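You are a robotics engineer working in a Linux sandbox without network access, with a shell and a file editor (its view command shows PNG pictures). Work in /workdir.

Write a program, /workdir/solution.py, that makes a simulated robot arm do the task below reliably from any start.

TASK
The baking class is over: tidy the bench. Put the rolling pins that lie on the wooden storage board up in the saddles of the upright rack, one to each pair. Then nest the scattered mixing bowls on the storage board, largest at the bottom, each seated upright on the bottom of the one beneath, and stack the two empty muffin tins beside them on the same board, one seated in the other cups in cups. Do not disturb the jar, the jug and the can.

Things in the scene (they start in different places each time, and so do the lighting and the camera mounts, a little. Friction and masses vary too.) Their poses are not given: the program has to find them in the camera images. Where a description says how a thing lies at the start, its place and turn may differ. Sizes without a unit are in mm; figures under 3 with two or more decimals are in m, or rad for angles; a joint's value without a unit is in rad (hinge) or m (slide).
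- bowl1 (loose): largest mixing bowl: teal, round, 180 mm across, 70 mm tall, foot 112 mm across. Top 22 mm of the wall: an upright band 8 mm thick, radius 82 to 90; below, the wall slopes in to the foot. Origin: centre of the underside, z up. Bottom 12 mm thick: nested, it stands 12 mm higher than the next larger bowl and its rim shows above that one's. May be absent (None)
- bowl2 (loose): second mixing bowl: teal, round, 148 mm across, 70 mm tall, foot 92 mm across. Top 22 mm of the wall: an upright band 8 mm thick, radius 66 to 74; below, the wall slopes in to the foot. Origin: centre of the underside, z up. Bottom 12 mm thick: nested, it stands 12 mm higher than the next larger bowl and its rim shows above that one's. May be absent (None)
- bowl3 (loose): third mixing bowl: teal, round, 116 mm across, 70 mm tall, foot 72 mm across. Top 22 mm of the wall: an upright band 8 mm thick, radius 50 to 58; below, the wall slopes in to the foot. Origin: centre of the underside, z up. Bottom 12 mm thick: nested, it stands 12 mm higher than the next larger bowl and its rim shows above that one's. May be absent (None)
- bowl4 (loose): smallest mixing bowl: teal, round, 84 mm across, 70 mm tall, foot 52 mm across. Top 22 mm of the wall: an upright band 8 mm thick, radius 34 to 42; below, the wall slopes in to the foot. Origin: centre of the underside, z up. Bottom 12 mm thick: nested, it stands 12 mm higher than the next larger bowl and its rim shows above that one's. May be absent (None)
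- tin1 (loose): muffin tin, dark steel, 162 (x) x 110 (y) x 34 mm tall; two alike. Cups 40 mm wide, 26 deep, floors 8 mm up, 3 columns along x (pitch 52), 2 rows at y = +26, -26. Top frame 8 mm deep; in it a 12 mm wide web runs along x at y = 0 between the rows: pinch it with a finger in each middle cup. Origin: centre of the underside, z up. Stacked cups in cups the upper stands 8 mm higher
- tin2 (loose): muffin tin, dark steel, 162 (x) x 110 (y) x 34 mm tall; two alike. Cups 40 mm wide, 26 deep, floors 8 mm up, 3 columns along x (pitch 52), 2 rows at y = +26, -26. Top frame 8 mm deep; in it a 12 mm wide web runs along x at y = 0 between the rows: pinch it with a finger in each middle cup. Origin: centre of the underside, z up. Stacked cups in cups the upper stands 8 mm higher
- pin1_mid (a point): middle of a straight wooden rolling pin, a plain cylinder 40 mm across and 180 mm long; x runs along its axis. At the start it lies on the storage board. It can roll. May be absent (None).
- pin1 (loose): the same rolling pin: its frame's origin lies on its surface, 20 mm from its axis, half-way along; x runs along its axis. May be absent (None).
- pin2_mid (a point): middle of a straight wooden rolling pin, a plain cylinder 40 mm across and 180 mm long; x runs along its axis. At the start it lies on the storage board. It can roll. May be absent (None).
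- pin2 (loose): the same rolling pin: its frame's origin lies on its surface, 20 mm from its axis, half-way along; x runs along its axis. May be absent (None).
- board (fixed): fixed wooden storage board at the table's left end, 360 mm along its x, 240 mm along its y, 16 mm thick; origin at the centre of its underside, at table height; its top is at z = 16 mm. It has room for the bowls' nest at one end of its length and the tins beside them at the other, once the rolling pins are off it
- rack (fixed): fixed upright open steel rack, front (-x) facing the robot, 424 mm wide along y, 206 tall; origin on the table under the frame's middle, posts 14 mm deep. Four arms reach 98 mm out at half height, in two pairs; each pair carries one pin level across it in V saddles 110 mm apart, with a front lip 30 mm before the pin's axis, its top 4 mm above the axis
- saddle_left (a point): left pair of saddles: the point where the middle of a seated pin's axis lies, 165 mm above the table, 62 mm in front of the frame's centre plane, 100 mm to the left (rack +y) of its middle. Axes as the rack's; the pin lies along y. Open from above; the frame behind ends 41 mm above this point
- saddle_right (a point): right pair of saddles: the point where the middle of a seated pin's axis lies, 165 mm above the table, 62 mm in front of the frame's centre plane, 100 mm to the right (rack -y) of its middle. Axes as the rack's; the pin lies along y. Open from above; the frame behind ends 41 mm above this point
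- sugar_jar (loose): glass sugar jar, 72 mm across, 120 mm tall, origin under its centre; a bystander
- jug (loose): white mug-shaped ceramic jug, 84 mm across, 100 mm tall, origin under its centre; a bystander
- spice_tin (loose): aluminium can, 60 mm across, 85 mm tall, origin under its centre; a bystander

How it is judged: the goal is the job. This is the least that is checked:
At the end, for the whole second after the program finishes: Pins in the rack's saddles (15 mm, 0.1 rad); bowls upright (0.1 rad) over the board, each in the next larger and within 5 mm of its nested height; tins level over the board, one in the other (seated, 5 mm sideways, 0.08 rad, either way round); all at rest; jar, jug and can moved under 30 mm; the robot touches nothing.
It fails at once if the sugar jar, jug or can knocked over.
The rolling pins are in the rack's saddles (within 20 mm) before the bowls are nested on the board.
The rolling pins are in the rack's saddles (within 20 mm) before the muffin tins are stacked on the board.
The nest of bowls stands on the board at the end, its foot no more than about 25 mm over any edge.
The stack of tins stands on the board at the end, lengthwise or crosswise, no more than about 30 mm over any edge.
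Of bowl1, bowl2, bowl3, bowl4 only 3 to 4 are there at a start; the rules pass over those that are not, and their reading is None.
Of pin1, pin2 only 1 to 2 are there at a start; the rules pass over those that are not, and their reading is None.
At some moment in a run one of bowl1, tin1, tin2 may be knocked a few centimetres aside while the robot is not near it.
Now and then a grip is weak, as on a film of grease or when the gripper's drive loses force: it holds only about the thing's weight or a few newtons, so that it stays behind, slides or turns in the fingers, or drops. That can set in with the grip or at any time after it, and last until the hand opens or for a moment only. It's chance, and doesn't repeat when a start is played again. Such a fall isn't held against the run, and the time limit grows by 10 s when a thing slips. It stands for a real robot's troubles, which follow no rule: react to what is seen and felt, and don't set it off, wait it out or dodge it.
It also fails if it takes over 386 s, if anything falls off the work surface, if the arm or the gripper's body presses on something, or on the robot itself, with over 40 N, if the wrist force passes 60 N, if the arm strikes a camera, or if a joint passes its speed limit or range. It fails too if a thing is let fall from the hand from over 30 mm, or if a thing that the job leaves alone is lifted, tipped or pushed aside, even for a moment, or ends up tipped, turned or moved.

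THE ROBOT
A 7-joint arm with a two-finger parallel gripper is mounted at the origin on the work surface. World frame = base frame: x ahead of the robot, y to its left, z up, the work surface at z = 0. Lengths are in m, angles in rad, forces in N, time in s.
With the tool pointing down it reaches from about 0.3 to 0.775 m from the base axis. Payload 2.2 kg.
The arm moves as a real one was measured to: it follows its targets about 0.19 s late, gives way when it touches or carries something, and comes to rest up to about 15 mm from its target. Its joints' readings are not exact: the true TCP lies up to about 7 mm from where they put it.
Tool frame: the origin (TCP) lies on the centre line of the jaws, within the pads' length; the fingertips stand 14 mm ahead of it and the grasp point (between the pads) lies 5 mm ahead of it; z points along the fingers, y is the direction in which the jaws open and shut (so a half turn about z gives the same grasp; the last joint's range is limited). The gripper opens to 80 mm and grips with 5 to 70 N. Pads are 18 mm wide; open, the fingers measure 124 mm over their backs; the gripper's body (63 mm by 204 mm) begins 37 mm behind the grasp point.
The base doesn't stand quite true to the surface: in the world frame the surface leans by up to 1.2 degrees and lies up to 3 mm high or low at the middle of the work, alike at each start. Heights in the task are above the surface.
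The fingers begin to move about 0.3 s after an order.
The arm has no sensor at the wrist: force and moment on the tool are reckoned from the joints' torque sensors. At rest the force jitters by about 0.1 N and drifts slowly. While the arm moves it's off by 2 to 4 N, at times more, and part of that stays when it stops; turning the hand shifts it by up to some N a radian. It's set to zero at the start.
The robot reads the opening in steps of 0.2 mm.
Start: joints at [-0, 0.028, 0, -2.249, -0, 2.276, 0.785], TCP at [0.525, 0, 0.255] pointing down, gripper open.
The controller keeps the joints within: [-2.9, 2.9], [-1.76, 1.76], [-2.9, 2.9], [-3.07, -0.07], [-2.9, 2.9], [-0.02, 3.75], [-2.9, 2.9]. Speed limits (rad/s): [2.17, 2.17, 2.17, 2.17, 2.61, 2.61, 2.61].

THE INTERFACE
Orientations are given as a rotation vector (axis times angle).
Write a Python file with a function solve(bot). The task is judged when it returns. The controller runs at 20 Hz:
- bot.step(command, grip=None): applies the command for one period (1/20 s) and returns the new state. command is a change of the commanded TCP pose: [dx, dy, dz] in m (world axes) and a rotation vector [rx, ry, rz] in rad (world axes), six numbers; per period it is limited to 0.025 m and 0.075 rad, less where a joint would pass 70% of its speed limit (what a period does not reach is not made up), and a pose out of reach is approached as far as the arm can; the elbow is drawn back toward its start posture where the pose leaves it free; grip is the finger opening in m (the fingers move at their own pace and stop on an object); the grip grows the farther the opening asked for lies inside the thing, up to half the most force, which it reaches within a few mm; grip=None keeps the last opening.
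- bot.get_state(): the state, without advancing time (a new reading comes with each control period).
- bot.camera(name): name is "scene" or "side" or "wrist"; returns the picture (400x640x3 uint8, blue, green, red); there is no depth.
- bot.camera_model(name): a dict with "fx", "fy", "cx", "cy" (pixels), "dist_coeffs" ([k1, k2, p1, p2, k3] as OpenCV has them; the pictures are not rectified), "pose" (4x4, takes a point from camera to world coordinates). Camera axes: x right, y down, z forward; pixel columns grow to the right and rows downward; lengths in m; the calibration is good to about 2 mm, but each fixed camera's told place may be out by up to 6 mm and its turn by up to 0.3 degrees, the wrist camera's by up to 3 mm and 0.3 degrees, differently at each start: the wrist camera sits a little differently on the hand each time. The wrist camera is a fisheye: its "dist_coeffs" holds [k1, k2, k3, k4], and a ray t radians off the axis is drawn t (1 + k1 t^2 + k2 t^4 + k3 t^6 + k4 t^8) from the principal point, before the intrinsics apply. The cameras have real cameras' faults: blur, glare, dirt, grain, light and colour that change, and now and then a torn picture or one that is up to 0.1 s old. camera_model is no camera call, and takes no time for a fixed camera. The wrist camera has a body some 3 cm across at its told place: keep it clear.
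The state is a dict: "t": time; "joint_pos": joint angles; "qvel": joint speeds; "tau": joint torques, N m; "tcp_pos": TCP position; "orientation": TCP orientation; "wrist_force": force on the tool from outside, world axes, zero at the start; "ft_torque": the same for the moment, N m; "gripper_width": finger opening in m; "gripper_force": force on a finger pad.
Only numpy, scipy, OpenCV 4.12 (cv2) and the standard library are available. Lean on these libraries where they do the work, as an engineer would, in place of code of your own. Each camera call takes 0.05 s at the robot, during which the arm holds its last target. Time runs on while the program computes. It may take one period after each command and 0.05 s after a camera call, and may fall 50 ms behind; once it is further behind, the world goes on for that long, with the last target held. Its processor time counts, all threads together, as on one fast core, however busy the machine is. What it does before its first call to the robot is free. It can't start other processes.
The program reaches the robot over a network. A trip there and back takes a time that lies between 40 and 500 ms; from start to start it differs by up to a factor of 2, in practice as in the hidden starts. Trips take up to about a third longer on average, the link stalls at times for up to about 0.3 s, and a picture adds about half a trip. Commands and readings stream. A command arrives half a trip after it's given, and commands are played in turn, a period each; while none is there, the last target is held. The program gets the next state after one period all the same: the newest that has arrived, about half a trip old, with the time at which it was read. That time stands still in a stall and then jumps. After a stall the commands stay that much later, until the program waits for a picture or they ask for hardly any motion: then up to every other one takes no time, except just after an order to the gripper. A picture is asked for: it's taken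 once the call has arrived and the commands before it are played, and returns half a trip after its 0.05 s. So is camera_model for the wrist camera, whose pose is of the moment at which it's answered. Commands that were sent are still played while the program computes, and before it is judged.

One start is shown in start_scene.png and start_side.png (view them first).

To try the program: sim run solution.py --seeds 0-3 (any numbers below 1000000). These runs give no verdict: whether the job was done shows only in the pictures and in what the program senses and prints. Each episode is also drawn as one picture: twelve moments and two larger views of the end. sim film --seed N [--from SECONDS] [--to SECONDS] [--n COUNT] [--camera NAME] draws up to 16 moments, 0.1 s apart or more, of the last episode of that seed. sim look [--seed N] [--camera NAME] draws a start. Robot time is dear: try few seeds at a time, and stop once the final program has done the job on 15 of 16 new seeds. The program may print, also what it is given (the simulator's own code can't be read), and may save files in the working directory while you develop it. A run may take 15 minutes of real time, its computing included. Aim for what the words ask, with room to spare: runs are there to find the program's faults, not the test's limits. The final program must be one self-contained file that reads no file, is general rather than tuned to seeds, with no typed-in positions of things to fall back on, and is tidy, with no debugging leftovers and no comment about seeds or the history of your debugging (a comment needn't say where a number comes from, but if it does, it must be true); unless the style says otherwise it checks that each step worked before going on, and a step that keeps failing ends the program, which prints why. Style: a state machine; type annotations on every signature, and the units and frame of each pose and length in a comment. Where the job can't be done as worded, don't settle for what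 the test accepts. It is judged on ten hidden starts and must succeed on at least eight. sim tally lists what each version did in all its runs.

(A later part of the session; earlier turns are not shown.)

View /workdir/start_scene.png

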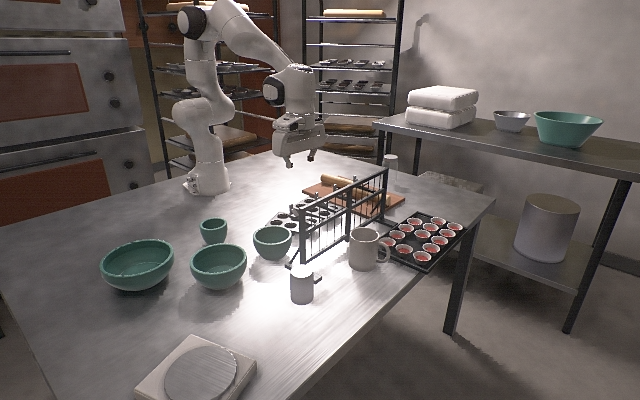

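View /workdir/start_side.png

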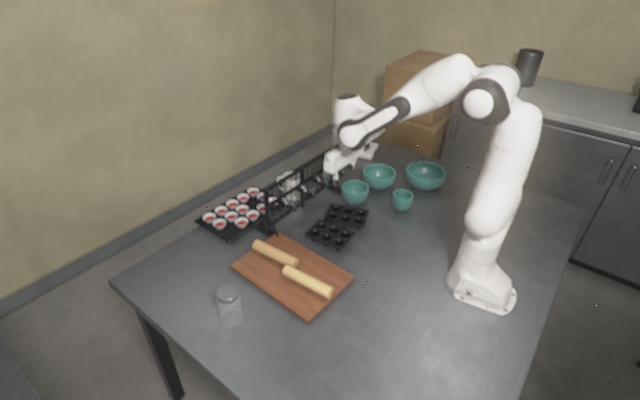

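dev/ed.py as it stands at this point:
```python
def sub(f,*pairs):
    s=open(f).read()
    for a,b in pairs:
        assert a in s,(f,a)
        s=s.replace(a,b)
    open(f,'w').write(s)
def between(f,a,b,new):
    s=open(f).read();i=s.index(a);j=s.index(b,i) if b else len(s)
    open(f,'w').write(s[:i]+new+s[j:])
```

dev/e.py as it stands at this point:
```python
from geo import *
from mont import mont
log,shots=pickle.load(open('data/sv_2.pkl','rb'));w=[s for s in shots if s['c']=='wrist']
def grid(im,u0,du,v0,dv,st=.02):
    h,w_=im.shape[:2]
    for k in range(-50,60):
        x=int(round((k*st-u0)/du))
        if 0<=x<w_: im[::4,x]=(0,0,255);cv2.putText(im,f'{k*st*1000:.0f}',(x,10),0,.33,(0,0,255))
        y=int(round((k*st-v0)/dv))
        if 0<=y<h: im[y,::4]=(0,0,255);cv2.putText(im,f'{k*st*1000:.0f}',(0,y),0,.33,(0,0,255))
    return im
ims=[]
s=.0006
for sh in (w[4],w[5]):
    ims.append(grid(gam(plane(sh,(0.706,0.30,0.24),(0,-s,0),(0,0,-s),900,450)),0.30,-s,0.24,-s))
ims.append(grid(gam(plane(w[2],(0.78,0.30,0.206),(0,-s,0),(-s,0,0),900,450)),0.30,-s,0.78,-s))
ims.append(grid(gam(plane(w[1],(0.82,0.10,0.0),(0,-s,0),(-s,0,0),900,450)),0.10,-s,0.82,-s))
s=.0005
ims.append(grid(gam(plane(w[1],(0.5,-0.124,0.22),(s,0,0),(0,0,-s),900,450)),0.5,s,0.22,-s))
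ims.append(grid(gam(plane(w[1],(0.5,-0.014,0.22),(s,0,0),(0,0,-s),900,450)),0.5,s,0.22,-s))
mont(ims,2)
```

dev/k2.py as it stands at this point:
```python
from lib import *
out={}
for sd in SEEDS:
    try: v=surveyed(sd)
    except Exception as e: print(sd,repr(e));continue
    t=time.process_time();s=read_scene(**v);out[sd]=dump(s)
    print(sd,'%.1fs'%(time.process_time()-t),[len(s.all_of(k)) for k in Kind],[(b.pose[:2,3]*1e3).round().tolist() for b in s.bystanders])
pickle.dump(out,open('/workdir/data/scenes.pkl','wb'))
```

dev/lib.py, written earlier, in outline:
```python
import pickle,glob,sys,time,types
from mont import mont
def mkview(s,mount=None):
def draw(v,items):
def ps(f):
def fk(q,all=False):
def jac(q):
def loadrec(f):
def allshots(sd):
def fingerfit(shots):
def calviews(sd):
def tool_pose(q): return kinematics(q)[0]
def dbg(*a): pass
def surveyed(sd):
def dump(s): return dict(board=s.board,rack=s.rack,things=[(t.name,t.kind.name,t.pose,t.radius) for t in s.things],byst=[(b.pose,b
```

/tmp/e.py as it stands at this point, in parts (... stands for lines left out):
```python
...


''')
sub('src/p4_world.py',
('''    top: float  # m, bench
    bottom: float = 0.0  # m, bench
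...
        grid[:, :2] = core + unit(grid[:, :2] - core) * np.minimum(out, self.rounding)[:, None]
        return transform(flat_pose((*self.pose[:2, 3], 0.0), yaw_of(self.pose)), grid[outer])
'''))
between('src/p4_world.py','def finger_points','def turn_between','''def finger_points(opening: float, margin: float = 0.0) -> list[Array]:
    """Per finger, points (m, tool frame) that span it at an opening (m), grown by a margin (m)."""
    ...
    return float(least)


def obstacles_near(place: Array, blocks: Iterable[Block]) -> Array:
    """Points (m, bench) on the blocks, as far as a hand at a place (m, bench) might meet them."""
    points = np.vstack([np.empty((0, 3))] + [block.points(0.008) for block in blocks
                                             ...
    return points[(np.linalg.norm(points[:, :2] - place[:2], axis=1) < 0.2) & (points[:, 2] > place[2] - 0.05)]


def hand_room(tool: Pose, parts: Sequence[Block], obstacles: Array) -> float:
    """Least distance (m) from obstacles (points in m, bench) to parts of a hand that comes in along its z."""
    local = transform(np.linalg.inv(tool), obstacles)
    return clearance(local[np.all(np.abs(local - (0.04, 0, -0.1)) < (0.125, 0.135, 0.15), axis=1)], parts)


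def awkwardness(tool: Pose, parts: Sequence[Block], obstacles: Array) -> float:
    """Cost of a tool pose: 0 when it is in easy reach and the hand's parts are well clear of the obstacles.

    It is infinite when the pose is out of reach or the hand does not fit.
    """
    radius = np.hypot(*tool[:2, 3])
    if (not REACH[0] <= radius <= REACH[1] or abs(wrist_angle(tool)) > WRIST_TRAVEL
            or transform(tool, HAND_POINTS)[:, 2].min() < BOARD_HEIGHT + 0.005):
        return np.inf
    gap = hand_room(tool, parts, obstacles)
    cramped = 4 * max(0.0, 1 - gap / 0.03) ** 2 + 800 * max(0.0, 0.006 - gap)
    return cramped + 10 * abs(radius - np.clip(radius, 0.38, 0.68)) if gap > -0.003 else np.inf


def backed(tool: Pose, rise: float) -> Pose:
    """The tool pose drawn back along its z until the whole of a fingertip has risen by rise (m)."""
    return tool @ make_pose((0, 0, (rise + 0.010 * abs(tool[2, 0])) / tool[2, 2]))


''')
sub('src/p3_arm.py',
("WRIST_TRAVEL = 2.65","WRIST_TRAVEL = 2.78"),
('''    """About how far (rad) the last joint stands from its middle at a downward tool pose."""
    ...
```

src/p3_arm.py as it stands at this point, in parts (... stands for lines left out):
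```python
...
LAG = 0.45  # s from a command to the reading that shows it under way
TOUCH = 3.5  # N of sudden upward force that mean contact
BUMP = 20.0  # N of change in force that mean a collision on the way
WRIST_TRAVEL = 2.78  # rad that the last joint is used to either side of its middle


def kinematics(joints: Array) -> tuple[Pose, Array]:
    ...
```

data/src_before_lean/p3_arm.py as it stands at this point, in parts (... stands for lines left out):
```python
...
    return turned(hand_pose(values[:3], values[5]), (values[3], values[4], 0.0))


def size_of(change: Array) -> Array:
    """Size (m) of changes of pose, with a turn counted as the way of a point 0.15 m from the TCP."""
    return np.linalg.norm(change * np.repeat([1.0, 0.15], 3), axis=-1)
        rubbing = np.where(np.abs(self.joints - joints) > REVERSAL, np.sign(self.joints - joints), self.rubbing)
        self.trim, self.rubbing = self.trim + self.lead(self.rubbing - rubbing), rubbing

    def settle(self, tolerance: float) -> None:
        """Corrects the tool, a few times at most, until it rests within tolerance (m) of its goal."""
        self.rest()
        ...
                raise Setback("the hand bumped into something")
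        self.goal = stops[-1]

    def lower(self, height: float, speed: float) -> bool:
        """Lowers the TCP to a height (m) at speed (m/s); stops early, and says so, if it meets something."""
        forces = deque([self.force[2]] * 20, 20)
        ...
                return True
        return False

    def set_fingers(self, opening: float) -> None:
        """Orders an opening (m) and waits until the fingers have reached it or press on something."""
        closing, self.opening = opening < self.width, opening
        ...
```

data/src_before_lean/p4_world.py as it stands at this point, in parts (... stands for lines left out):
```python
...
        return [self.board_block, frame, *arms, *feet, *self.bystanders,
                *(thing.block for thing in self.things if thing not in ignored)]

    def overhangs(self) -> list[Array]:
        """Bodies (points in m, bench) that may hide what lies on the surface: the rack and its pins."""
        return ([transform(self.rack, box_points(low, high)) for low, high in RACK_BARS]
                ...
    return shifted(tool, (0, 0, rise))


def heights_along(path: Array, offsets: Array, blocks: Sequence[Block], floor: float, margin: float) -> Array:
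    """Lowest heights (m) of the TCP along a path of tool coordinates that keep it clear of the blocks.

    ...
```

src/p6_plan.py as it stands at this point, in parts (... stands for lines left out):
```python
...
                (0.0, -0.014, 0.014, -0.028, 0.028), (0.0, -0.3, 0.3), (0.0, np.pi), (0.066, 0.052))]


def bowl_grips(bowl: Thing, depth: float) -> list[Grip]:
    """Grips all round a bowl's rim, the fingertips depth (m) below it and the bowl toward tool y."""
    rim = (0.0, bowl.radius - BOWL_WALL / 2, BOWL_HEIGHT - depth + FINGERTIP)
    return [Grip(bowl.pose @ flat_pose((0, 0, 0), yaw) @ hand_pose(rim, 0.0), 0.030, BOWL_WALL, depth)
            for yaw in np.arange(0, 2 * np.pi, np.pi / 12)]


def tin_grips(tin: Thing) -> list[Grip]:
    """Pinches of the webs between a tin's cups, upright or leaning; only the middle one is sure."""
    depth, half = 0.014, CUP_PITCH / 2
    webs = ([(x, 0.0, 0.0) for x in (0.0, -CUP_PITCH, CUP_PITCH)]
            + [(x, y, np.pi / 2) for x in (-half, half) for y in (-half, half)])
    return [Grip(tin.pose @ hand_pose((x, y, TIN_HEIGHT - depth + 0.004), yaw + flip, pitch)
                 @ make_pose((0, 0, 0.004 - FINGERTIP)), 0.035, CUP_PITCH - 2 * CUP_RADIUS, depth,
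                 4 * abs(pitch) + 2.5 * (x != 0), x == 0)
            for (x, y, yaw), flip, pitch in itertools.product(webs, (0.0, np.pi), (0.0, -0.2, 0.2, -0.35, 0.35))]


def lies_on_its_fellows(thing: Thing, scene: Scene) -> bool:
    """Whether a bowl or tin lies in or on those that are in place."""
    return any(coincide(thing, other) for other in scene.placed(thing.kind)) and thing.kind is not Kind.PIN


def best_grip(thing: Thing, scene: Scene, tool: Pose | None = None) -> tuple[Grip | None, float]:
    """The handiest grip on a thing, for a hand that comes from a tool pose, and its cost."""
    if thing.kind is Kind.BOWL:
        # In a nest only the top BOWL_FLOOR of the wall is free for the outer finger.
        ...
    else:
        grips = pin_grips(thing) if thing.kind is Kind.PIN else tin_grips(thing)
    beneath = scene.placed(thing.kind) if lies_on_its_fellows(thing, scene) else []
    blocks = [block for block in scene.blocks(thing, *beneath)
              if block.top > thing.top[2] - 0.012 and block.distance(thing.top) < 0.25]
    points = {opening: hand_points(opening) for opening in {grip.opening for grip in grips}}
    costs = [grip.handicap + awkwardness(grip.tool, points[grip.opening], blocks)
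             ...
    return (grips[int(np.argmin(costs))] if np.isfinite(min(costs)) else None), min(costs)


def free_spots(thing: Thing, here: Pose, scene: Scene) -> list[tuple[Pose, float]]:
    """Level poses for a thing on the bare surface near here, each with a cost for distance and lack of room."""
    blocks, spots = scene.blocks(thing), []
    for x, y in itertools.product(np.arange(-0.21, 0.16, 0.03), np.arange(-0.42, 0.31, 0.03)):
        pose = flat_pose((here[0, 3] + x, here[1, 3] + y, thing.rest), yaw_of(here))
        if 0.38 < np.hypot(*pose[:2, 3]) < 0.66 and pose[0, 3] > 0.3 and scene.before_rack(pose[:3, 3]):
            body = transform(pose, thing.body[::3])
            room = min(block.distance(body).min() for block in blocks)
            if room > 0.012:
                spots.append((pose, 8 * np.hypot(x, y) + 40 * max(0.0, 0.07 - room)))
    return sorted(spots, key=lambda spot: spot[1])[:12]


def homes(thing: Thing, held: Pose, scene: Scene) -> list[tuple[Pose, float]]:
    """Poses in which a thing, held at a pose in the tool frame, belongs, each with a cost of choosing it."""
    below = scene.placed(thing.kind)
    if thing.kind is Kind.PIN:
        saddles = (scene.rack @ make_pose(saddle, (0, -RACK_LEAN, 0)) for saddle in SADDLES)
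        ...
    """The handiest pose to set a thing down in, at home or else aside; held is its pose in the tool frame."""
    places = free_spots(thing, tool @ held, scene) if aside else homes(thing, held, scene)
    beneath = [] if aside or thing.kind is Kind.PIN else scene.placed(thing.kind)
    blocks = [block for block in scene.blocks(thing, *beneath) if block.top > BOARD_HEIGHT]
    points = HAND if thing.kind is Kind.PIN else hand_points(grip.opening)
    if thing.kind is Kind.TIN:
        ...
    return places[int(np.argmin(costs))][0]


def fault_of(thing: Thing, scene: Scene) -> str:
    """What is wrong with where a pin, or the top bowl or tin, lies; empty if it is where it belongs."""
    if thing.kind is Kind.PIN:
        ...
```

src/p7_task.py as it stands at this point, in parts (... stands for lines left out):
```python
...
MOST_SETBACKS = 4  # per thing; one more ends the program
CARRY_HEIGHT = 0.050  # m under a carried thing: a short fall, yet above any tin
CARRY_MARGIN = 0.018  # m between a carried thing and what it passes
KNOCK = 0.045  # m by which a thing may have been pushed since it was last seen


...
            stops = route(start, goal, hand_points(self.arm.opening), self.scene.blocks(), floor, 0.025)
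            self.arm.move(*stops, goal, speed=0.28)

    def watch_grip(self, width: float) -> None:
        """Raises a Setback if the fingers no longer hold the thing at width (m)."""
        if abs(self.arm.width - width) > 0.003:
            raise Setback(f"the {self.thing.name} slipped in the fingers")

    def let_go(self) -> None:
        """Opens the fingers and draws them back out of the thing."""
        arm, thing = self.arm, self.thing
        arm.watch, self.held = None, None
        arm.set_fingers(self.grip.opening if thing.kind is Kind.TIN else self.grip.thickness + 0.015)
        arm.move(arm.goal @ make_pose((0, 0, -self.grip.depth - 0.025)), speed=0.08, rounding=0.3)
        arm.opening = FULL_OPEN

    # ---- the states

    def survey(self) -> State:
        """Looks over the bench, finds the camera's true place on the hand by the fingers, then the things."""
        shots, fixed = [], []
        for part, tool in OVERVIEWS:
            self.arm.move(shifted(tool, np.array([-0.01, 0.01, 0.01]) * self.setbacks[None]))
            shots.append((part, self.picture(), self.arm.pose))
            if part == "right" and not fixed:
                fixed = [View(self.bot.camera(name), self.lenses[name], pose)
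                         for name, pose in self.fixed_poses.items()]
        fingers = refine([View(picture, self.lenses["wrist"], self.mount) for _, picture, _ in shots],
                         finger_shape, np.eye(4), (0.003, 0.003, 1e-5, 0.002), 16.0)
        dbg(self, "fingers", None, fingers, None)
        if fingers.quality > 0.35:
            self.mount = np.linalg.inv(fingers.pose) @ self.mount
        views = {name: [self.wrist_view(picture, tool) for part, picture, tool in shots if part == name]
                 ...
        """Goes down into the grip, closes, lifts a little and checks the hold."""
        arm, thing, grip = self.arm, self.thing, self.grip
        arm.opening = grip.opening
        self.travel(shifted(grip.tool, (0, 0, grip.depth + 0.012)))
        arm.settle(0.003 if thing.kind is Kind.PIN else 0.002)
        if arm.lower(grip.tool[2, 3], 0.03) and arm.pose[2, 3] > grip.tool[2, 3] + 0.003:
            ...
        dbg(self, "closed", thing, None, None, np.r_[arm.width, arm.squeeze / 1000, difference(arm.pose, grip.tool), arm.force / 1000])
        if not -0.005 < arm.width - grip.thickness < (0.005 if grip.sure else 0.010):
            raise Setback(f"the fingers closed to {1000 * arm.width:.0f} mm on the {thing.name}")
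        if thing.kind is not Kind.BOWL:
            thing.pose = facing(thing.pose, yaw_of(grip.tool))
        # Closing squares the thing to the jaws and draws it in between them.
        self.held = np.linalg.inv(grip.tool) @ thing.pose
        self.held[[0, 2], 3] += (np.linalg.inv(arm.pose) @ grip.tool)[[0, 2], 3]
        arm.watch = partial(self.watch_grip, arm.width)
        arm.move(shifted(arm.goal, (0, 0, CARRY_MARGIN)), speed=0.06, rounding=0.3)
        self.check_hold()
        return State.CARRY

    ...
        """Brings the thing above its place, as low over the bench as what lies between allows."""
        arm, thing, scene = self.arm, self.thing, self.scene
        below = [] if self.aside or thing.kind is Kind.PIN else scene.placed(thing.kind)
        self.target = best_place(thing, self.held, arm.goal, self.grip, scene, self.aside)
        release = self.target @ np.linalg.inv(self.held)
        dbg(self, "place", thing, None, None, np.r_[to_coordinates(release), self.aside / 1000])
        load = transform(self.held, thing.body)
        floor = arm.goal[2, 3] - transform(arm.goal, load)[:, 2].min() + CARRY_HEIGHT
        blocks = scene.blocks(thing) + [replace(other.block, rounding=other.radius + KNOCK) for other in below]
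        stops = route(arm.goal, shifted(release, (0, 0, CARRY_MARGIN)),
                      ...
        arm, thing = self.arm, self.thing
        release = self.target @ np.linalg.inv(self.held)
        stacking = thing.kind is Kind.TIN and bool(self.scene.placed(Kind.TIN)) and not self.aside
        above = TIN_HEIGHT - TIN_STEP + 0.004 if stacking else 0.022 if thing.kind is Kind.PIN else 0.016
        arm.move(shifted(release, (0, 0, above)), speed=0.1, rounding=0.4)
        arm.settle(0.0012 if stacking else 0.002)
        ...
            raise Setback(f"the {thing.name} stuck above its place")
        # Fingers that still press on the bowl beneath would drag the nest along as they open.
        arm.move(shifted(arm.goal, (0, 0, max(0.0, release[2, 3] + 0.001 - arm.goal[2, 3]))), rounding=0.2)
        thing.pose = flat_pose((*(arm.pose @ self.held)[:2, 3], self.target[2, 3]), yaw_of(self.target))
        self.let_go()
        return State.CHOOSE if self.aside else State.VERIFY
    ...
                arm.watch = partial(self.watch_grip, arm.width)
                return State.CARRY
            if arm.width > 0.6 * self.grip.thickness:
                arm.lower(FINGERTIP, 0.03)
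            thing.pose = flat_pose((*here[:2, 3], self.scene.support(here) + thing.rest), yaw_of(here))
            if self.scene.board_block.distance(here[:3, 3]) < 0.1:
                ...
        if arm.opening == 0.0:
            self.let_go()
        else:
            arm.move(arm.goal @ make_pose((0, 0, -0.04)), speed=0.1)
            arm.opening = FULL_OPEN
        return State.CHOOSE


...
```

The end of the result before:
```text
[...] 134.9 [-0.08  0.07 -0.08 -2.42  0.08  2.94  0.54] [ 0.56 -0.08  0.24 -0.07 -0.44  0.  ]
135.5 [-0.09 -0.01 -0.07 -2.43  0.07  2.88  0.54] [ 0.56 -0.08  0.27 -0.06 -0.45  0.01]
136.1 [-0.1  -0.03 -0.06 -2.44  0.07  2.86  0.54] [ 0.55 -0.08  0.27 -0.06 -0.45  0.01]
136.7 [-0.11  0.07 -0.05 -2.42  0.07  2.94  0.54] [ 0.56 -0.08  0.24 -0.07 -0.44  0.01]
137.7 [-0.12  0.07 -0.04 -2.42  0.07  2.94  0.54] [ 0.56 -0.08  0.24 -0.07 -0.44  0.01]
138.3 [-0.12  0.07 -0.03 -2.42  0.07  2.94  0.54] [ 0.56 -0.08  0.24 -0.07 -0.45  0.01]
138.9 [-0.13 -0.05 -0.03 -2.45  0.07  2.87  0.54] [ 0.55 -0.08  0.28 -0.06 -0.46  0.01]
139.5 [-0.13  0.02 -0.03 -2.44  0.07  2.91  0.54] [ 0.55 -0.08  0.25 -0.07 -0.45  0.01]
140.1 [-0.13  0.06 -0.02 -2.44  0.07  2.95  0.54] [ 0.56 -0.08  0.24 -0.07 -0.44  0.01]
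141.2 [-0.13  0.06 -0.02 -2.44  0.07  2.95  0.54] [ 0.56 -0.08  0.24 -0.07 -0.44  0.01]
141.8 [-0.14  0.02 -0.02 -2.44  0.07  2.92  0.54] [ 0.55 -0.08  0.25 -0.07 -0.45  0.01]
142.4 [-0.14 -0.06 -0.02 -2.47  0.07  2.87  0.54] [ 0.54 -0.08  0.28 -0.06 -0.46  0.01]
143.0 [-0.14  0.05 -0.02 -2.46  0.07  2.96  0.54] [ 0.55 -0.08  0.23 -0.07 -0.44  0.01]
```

```bash
cd /workdir && export OMP_NUM_THREADS=1 OPENBLAS_NUM_THREADS=1; cat > /tmp/e.py <<'E'
import sys; sys.path.insert(0,'dev')
from ed import *
sub('src/p3_arm.py',
('''WRIST_TRAVEL = 2.78  # rad that the last joint is used to either side of its middle
''','''START_JOINTS = np.array([0.0, 0.028, 0.0, -2.249, 0.0, 2.276, 0.785])  # rad
JOINT_RANGE = np.array([(-2.9, -1.76, -2.9, -3.07, -2.9, -0.02, -2.9), (2.9, 1.76, 2.9, -0.07, 2.9, 3.75, 2.9)])  # rad
WRIST_TRAVEL = 2.78  # rad that the last joint is used to either side of its middle
'''),
('''def size_of(''','''def attainable(pose: Pose) -> bool:
    """Whether the joints stay well within their ranges when the tool is led to a pose from the start."""
    joints = START_JOINTS
    first, last = to_coordinates(kinematics(joints)[0]), to_coordinates(pose)
    for share in np.linspace(0.1, 1.2, 12).clip(0, 1):
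        tool, jacobian = kinematics(joints)
        joints = joints + np.linalg.pinv(jacobian) @ difference(from_coordinates(first + share * (last - first)), tool)
    return bool(np.all((JOINT_RANGE[0] + 0.05 < joints) & (joints < JOINT_RANGE[1] - 0.05)))


def size_of('''))
between('src/p3_arm.py','    def settle(','    def move(','''    def settle(self, tolerance: float, creep: Array | float = 0.0) -> None:
        """Corrects the tool, four times at most, until it rests within tolerance (m) of its goal.

        Each correction also takes the goal on by creep (m, bench). That keeps the joints turning the
        way they will go on, where a reversal of their friction would throw the tool sideways.
        """
        self.rest()
        for _ in range(4):
            error = difference(self.goal, self.pose)
            dbg(None, "err", None, None, None, error) if VERBOSE else 0
            if size_of(error) < tolerance:
                return
            for _ in range(3):
                self.step(shifted(self.goal, creep * np.ones(3) / 3), 0.3 * error.clip(-0.04, 0.04))
            self.rest()

''')
between('src/p3_arm.py','    def lower(','    def set_fingers(','''    def advance(self, goal: Pose, speed: float) -> bool:
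        """Feels its way straight to a pose's position at speed (m/s); stops, and says so, if it meets something."""
        way = goal[:3, 3] - self.goal[:3, 3]
        direction, left = unit(way), np.linalg.norm(way)
        resistance = deque([-self.force @ direction] * 20, 20)
        sent_at = self.time
        while self.time < sent_at + LAG:
            stride = min(left, speed * PERIOD)
            left, sent_at = left - stride, self.time if stride > 0 else sent_at
            self.step(shifted(self.goal, stride * direction))
            resistance.append(-self.force @ direction)
            pressed = min(resistance[-1], resistance[-2]) - np.median(list(resistance)[:10])
            behind = (self.goal - self.pose)[:3, 3] @ direction
            if pressed > TOUCH or behind > 0.012 + speed:
                self.goal = shifted(self.goal, -behind * direction)
                return True
        return False

''')
between('src/p4_world.py','def obstacles_near','def backed','''def hand_room(tool: Pose, parts: Sequence[Block], obstacles: Array) -> float:
    """Least distance (m) from obstacles (points in m, bench) to parts of a hand that comes in along its z."""
    local = transform(np.linalg.inv(tool), obstacles)
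    return clearance(local[np.all(np.abs(local - (0.04, 0, -0.1)) < (0.125, 0.135, 0.15), axis=1)], parts)


def cramping(gap: float) -> float:
    """Cost of having only a gap (m) to spare; a slight overlap may pass, as the blocks are drawn generously."""
    return 4 * max(0.0, 1 - gap / 0.03) ** 2 + 800 * max(0.0, 0.006 - gap) if gap > -0.003 else np.inf


def awkwardness(tool: Pose, parts: Sequence[Block], obstacles: Array) -> float:
    """Cost of a tool pose: 0 in easy reach, the parts well clear of the obstacles (points in m, bench)."""
    radius = np.hypot(*tool[:2, 3])
    if (not REACH[0] <= radius <= REACH[1] or abs(wrist_angle(tool)) > WRIST_TRAVEL
            or transform(tool, HAND_POINTS)[:, 2].min() < BOARD_HEIGHT + 0.005):
        return np.inf
    return cramping(hand_room(tool, parts, obstacles)) + 10 * abs(radius - np.clip(radius, 0.38, 0.68))


''')
sub('src/p4_world.py',
('''    def overhangs(self)''','''    def obstacles(self, *ignored: Thing) -> Array:
        """Points (m, bench) on all that stands higher than the board, but for the ignored things."""
        points = np.vstack([block.points(0.008) for block in self.blocks(*ignored) if block.top > BOARD_HEIGHT])
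        return points[points[:, 2] > BOARD_HEIGHT]

    def overhangs(self)'''))
open('src/p4_world.py','a').write('')
sub('src/p4_world.py',('''def heights_along(''','''def way_out(tool: Pose, points: Array, load: Array, blocks: Sequence[Block], back: float) -> list[Pose]:
    """Tool poses that draw the hand's and its load's points (m, tool frame) out from under the rack's arms.

    The load is raised as far as the arms allow and then drawn toward the heading back (rad), or to
    one side of it. There are no poses if nothing is beneath the arms.
    """
    overhead = [block for block in blocks if block.bottom > 0.1 and block.bottom > transform(tool, load)[:, 2].max()]
    points = np.vstack([points, load])
    if clearance(transform(tool, points), overhead) > 0.002:
        return []
    headroom = min(block.bottom for block in overhead) - 0.007 - transform(tool, load)[:, 2].max()
    lifted = tool @ make_pose((0, 0, np.clip(headroom, 0.0, 0.03) / tool[2, 2]))
    ways = []
    for swerve in (0.0, -0.5, 0.5):
        stride = 0.01 * np.array([np.cos(back + swerve), np.sin(back + swerve), 0.0])
        for count in range(18):
            end = shifted(lifted, count * stride)
            if clearance(transform(end, points), overhead) > 0.015:
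                break
        gap = clearance(transform(end, points), blocks)
        ways.append((min(gap, 0.005) - 0.002 * abs(swerve), end))
    return [lifted, max(ways, key=lambda way: way[0])[1]]


def heights_along('''))
between('src/p6_plan.py','def bowl_grips','def lies_on','''def bowl_grips(bowl: Thing, depth: float) -> list[Grip]:
    """Grips all round a bowl's rim: upright, the fingertips depth (m) below it, or leaning along the wall."""
    def grip(depth: float, yaw: float, flip: float, pitch: float) -> Grip:
        tips = (0.0, bowl.radius - BOWL_WALL / 2, BOWL_HEIGHT - depth)
        tool = bowl.pose @ flat_pose((0, 0, 0), yaw) @ hand_pose(tips, flip, pitch) @ make_pose((0, 0, -FINGERTIP))
        return Grip(tool, 0.040 if pitch else 0.030, BOWL_WALL, depth, (3 + 2 * abs(pitch)) * (pitch != 0), pitch == 0)

    yaws = np.arange(0, 2 * np.pi, np.pi / 12)
    return [grip(depth, yaw, 0.0, 0.0) for yaw in yaws] + [
        grip(0.010, yaw, flip, sign * pitch)
        for yaw, flip, sign, pitch in itertools.product(yaws, (0.0, np.pi), (-1, 1), (0.35, 0.55, 0.7, 0.8))]


def tin_grips(tin: Thing) -> list[Grip]:
    """Pinches of the webs between a tin's cups, upright or leaning; only the upright middle one is sure."""
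    depth, half = 0.014, CUP_PITCH / 2
    webs = ([(x, 0.0, 0.0) for x in (0.0, -CUP_PITCH, CUP_PITCH)]
            + [(x, y, np.pi / 2) for x in (-half, half) for y in (-half, half)])
    return [Grip(tin.pose @ hand_pose((x, y, TIN_HEIGHT - 0.004), yaw + flip, pitch)
                 @ make_pose((0, 0, depth - 0.004 - FINGERTIP)), 0.035, CUP_PITCH - 2 * CUP_RADIUS, depth,
                 2.5 * (x != 0 or pitch != 0) + 0.5 * (x != 0) + 3 * abs(pitch), x == pitch == 0)
            for (x, y, yaw), flip, pitch in itertools.product(webs, (0.0, np.pi), (0.0, -0.25, 0.25, -0.45, 0.45))]


''')
between('src/p6_plan.py','    blocks = [block for block in scene.blocks(thing, *beneath)\n','def free_spots','''    obstacles, body = scene.obstacles(thing, *beneath), transform(thing.pose, thing.body)
    obstacles = obstacles[np.linalg.norm(obstacles[:, :2] - thing.top[:2], axis=1) < 0.26]
    best, least = None, np.inf
    for grip in sorted(grips, key=lambda grip: grip.handicap):
        if grip.handicap >= least:
            break
        cost = (grip.handicap + awkwardness(grip.tool, HAND + fingers(grip.opening), obstacles)
                + 0.1 * abs(wrist_angle(grip.tool) + 0.5) + (0 if tool is None else 0.2 * turn_between(grip.tool, tool)))
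        if cost < least and hand_room(grip.tool, HAND, body) > 0 and attainable(grip.tool):
            best, least = grip, cost
    return best, least


''')
between('src/p6_plan.py','def free_spots','def homes','''def free_spots(thing: Thing, here: Pose, scene: Scene) -> list[tuple[Pose, float]]:
    """Level poses for a thing on the bare surface near here, each with a cost for distance and lack of room."""
    blocks, spots = scene.blocks(thing), []
    for x, y, turn in itertools.product(np.arange(-0.21, 0.16, 0.03), np.arange(-0.42, 0.31, 0.03), (0.0, -0.5, 0.5)):
        pose = flat_pose((here[0, 3] + x, here[1, 3] + y, thing.rest), yaw_of(here) + turn)
        if 0.38 < np.hypot(*pose[:2, 3]) < 0.66 and pose[0, 3] > 0.3 and scene.before_rack(pose[:3, 3]):
            body = transform(pose, body_points)
            gaps = [block.distance(body).min() for block in blocks]
            if min(gaps) > 0.012:
                # The hand needs room to grip it again, more so next to what is tall.
                lack = max(min(block.top / 2, 0.07) + 0.02 - gap for block, gap in zip(blocks, gaps))
                spots.append((pose, 8 * np.hypot(x, y) + 40 * max(0.0, lack)))
    return sorted(spots, key=lambda spot: spot[1])[:60]


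'''.replace("blocks, spots = scene.blocks(thing), []","blocks, body_points, spots = scene.blocks(thing), thing.body[::3], []"))
between('src/p6_plan.py','    blocks = [block for block in scene.blocks(thing, *beneath) if block.top > BOARD_HEIGHT]','def fault_of','''    obstacles = scene.obstacles(thing, *beneath)
    tall = [block for block in scene.blocks(thing, *beneath) if block.top > BOARD_HEIGHT]
    parts = HAND if thing.kind is Kind.PIN else HAND + fingers(grip.opening)
    best, least = None, np.inf
    for pose, cost in places:
        release = pose @ np.linalg.inv(held)
        cost += awkwardness(release, parts, obstacles) + 0.25 * turn_between(release, tool)
        if thing.kind is Kind.TIN:
            cost += cramping(clearance(transform(pose, thing.body), tall))
        if cost < least and attainable(release):
            best, least = pose, cost
    if best is None:
        raise Setback(f"there is no room to set the {thing.name} down")
    return best


''')
between('src/p7_task.py','    def watch_grip','    # ---- the states','''    def watch_grip(self, width: float) -> None:
        """Raises a Setback if the fingers no longer hold the thing as they did at width (m)."""
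        if self.arm.width < 0.6 * self.grip.thickness or (abs(self.arm.width - width) > 0.003 and not self.aside):
            raise Setback(f"the {self.thing.name} slipped in the fingers")

    def let_go(self) -> None:
        """Opens the fingers and draws them back out of the thing."""
        arm, grip = self.arm, self.grip
        arm.watch, self.held = None, None
        arm.set_fingers(grip.thickness + 0.015 if grip.sure and self.thing.kind is not Kind.TIN else grip.opening)
        self.back_off(grip.depth + 0.022)

    def back_off(self, rise: float) -> None:
        """Draws the empty hand back along its fingers until they have risen by rise (m) and are under open sky."""
        arm = self.arm
        arm.move(self.in_the_open(backed(arm.goal, rise)), speed=0.08, rounding=0.3)
        arm.opening = FULL_OPEN

    def in_the_open(self, tool: Pose) -> Pose:
        """The tool pose, drawn back along its z as far as it takes to have nothing above the hand."""
        points, blocks = hand_points(self.arm.opening), self.scene.blocks()
        for _ in range(15):
            if clearance(transform(tool, points), blocks) > 0.003:
                break
            tool = tool @ make_pose((0, 0, -0.01))
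        return tool

''')
between('src/p7_task.py','        self.travel(shifted(grip.tool, (0, 0, grip.depth + 0.012)))','        if thing.kind is not Kind.BOWL:\n            thing.pose = facing','''        hover = backed(grip.tool, grip.depth + 0.018)
        self.travel(self.in_the_open(hover))
        if size_of(difference(hover, arm.goal)) > 0.002:
            arm.move(hover, speed=0.06, rounding=0.3)
        arm.settle(0.003 if thing.kind is Kind.PIN else 0.002, CREEP * hover[:3, 2])
        if arm.advance(grip.tool, 0.03) and difference(grip.tool, arm.pose)[:3] @ hover[:3, 2] > 0.004:
            raise Setback(f"the hand met something on its way to the {thing.name}")
        arm.settle(0.003 if thing.kind is Kind.PIN else 0.002)
        arm.set_fingers(0.0)
        dbg(self, "closed", thing, None, None, np.r_[arm.width, arm.squeeze / 1000, difference(arm.pose, grip.tool), arm.force / 1000])
        if not grip.thickness - 0.004 < arm.width < (grip.thickness + 0.005 if grip.sure else grip.opening - 0.004):
            raise Setback(f"the fingers closed to {1000 * arm.width:.0f} mm on the {thing.name}")
''')
sub('src/p7_task.py',
('''        arm.move(shifted(arm.goal, (0, 0, CARRY_MARGIN)), speed=0.06, rounding=0.3)
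''','''        arm.move(arm.goal @ make_pose((0, 0, CARRY_MARGIN / arm.goal[2, 2])), speed=0.06, rounding=0.3)
'''),
('''        self.target = best_place(thing, self.held, arm.goal, self.grip, scene, self.aside)
''','''        load = transform(self.held, thing.body)
        for stop in way_out(arm.goal, hand_points(arm.width), load, scene.blocks(thing), yaw_of(scene.rack) + np.pi):
            arm.move(stop, speed=0.06, rounding=0.3)
        self.target = best_place(thing, self.held, arm.goal, self.grip, scene, self.aside)
'''),
('''        load = transform(self.held, thing.body)
        floor =''','''        floor ='''),
('''KNOCK = 0.045''','''CREEP = 0.003  # m that the hand goes on with each correction as it lines up
KNOCK = 0.045'''),
('''                arm.lower(FINGERTIP, 0.03)''','''                arm.advance(shifted(arm.goal, (0, 0, FINGERTIP - arm.goal[2, 3])), 0.03)'''),
('''            arm.move(arm.goal @ make_pose((0, 0, -0.04)), speed=0.1)
            arm.opening = FULL_OPEN
''','''            self.back_off(0.04)
'''))
between('src/p7_task.py','        above = TIN_HEIGHT - TIN_STEP','        thing.pose = flat_pose((*(arm.pose @ self.held)','''        above = TIN_HEIGHT - TIN_STEP + 0.002 if stacking else 0.014 if thing.kind is Kind.PIN else 0.008
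        arm.move(shifted(release, (0, 0, above + 4 * CREEP)), speed=0.1, rounding=0.4)
        arm.settle(0.0012 if stacking else 0.002, np.array([0, 0, -CREEP]))
        dbg(self, "lined", thing, None, None, difference(arm.pose, release))
        # The fingertips meet the lower tin's web a little before the upper tin is seated.
        lowest = shifted(release, (0, 0, (self.grip.depth - TIN_STEP) * stacking))
        for _ in range(3):  # a thing that hangs a little askew touches early and comes straight when pressed
            touched = arm.advance(shifted(lowest, (0, 0, -0.004)), 0.02)
            dbg(self, "down", thing, None, None, np.r_[touched / 1000, difference(arm.pose, release), arm.force / 1000, arm.width])
            if not touched or arm.pose[2, 3] < lowest[2, 3] + 0.003:
                break
        if arm.pose[2, 3] > lowest[2, 3] + 0.012 and not self.aside:
            raise Setback(f"the {thing.name} stuck above its place")
        # Fingers that still press on what is beneath would drag it along as they open.
        arm.move(shifted(arm.goal, (0, 0, max(0.0, lowest[2, 3] - arm.goal[2, 3]))), rounding=0.2)
''')
E
python3 /tmp/e.py; python3 dev/k2.py; cat > dev/g2.py <<'E'
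from lib import *
def play(s,name):
    for th in s.all_of(Kind.PIN)+s.all_of(Kind.BOWL)+sorted(s.all_of(Kind.TIN),key=lambda t:t.pose[0,3]):
      for rnd in range(3):
        t=time.process_time();g,c=best_grip(th,s);t=time.process_time()-t
        rel=transform(np.linalg.inv(s.rack),th.pose[:3,3])*1e3
        msg=f'{name} {th.name[:6]:6} rel({rel[0]:.0f},{rel[1]:.0f}) '
        if g is None: print(msg,'NO GRIP %.2fs'%t);break
        if th.kind is not Kind.BOWL: th.pose=facing(th.pose,yaw_of(g.tool))
        held=np.linalg.inv(g.tool)@th.pose;gap=hand_room(g.tool,HAND+fingers(g.opening),s.obstacles(th))
        tool=g.tool@make_pose((0,0,.018/g.tool[2,2]));load=transform(held,th.body)
        w=way_out(tool,hand_points(g.thickness),load,s.blocks(th),yaw_of(s.rack)+np.pi)
        msg+=f'cost {c:.1f} gap {gap*1e3:.0f} lean {np.linalg.norm(lean_of(g.tool)):.2f} yaw {to_coordinates(g.tool)[5]:.2f} sure {g.sure:d} {t:.2f}s'
        if w: msg+=f' out {((w[1]-g.tool)[:3,3]*1e3).round()}';tool=w[1]
        t=time.process_time()
        try: p=best_place(th,held,tool,g,s,not g.sure)
        except Setback as e: print(msg,'NO PLACE');break
        msg+=f' -> {(p[:3,3]*1e3).round()} {time.process_time()-t:.2f}s'
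        if c>1.2 or w or rnd: print(msg)
        th.pose=levelled(th,p)
        if g.sure: th.done=True;break
if __name__=='__main__':
  for sd in SEEDS: play(scene_of(sd),sd)
E
python3 dev/g2.py
```

```text
0 10.0s [1, 4, 2] [[758.0, -281.0], [860.0, 346.0], [795.0, 312.0], [470.0, 535.0]]
1 3.0s [1, 4, 2] [[865.0, 345.0], [854.0, 283.0], [815.0, 354.0], [512.0, 582.0]]
2 18.2s [1, 4, 2] [[720.0, -237.0], [539.0, 572.0]]
6 4.8s [1, 4, 2] [[759.0, -253.0], [823.0, 350.0], [520.0, 544.0]]
7 4.9s [2, 3, 2] [[851.0, 282.0], [499.0, 526.0], [745.0, -233.0]]
16 21.6s [2, 4, 2] [[853.0, 278.0], [855.0, 342.0], [753.0, -251.0], [795.0, 317.0], [490.0, 570.0]]
28 4.7s [2, 4, 2] [[774.0, -221.0], [538.0, 649.0]]
35 4.2s [1, 3, 2] [[737.0, -277.0], [859.0, 323.0], [526.0, 541.0], [796.0, 333.0], [796.0, 290.0]]
38 3.6s [2, 4, 2] [[778.0, -252.0], [509.0, 560.0], [787.0, 295.0], [867.0, 366.0], [807.0, 367.0]]
50 4.9s [2, 4, 2] [[549.0, 570.0], [742.0, -244.0], [808.0, 293.0], [809.0, 353.0]]
57 4.1s [1, 4, 2] [[754.0, -267.0], [526.0, 561.0], [837.0, -262.0], [795.0, 357.0]]
60 3.8s [1, 3, 2] [[858.0, -371.0], [803.0, 301.0], [864.0, 335.0], [484.0, 567.0], [802.0, 346.0]]
62 4.3s [2, 4, 2] [[792.0, -273.0], [858.0, 293.0], [529.0, 595.0], [855.0, 351.0], [794.0, 294.0]]
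66 4.1s [1, 3, 2] [[772.0, -238.0], [896.0, 310.0], [512.0, 586.0], [784.0, 371.0]]
76 3.6s [2, 3, 2] [[768.0, -270.0], [855.0, 258.0], [797.0, 315.0], [543.0, 580.0]]
0 tin    rel(-164,-78) cost 3.1 gap 6 lean 0.00 yaw 3.48 sure 1 0.05s out [-30.  -1.  48.] -> [376. 359.  24.] 0.03s
1 tin    rel(-111,-56) cost 4.5 gap 19 lean 0.25 yaw 3.26 sure 0 0.17s out [-62.  -1.  48.] -> [442. -16.   0.] 1.18s
1 tin    rel(-263,-58) cost 0.0 gap inf lean 0.00 yaw 1.69 sure 1 0.10s -> [372. 352.  24.] 0.04s
6 tin    rel(-170,-89) cost 0.5 gap 22 lean 0.00 yaw 3.38 sure 1 0.06s out [-20.  -0.  48.] -> [363. 339.  24.] 0.03s
7 84 mm  rel(-81,-133) cost 16.2 gap -2 lean 0.80 yaw 2.62 sure 0 0.85s out [-68.  21.  43.] -> [474. 134.   0.] 1.03s
7 84 mm  rel(-234,101) cost 0.0 gap 74 lean 0.00 yaw 1.57 sure 1 0.24s -> [576. 337.  40.] 0.06s
7 tin    rel(-173,-16) cost 0.6 gap 21 lean 0.00 yaw 3.57 sure 1 0.05s out [-40.  -1.  48.] -> [368. 345.  24.] 0.04s
16 84 mm  rel(-130,-101) cost 4.4 gap 27 lean 0.55 yaw 3.14 sure 0 0.71s -> [ 543. -255.    0.] 0.69s
16 84 mm  rel(-177,-279) cost 0.0 gap 29 lean 0.00 yaw 0.81 sure 1 0.22s -> [581. 349.  52.] 0.10s
35 tin    rel(-106,81) cost 5.7 gap 14 lean 0.45 yaw 3.31 sure 0 0.17s out [-73.  -2.  48.] -> [440.  89.   0.] 0.81s
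35 tin    rel(-267,43) cost 0.0 gap 90 lean 0.00 yaw 1.24 sure 1 0.08s -> [363. 340.  24.] 0.03s
38 84 mm  rel(-95,-111) cost 8.6 gap 5 lean 0.70 yaw 3.14 sure 0 0.84s out [-46.   0.  43.] -> [393.  70.   0.] 0.65s
38 84 mm  rel(-322,39) cost 0.1 gap 73 lean 0.00 yaw 0.81 sure 1 0.33s -> [579. 351.  52.] 0.08s
38 tin    rel(-173,48) cost 3.1 gap 43 lean 0.00 yaw 2.93 sure 0 0.12s -> [453.  79.   0.] 0.78s
38 tin    rel(-263,48) cost 0.0 gap 107 lean 0.00 yaw 1.36 sure 1 0.10s -> [371. 339.  24.] 0.09s
50 tin    rel(-108,-70) cost 4.3 gap 21 lean 0.25 yaw 3.04 sure 0 0.26s out [-72.  -0.  48.] -> [415. -45.   0.] 0.72s
50 tin    rel(-270,-67) cost 0.0 gap inf lean 0.00 yaw 1.46 sure 1 0.07s -> [345. 328.  24.] 0.05s
57 84 mm  rel(-114,-169) cost 4.7 gap 29 lean 0.80 yaw 0.26 sure 0 0.96s out [-43. -11.  43.] -> [ 524. -240.    0.] 0.44s
57 84 mm  rel(-189,-269) cost 0.0 gap 35 lean 0.00 yaw 0.79 sure 1 0.16s -> [585. 351.  52.] 0.05s
60 84 mm  rel(-94,-149) cost 7.2 gap 6 lean 0.80 yaw 0.26 sure 0 1.18s out [-63. -12.  43.] -> [ 548. -233.    0.] 0.53s
60 84 mm  rel(-157,-280) cost 0.0 gap 28 lean 0.00 yaw 1.05 sure 1 0.15s -> [588. 372.  40.] 0.05s
62 tin    rel(-135,86) cost 5.3 gap 16 lean 0.45 yaw 2.49 sure 0 0.15s out [-58.  13.  48.] -> [448. 108.   0.] 0.55s
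62 tin    rel(-254,72) cost 0.0 gap 104 lean 0.00 yaw 1.42 sure 1 0.07s -> [372. 364.  24.] 0.04s
66 tin    rel(-163,96) cost 3.2 gap 48 lean 0.00 yaw 3.32 sure 0 0.12s out [-20.   0.  48.] -> [443. 107.   0.] 0.87s
66 tin    rel(-273,66) cost 0.0 gap inf lean 0.00 yaw 1.75 sure 1 0.05s -> [379. 358.  24.] 0.04s
76 tin    rel(-102,22) cost 4.5 gap 32 lean 0.45 yaw 3.12 sure 0 0.18s out [-73.  -2.  48.] -> [391.  56.   0.] 0.90s
76 tin    rel(-264,57) cost 0.0 gap 103 lean 0.00 yaw 1.05 sure 1 0.04s -> [335. 333.  24.] 0.03s
```

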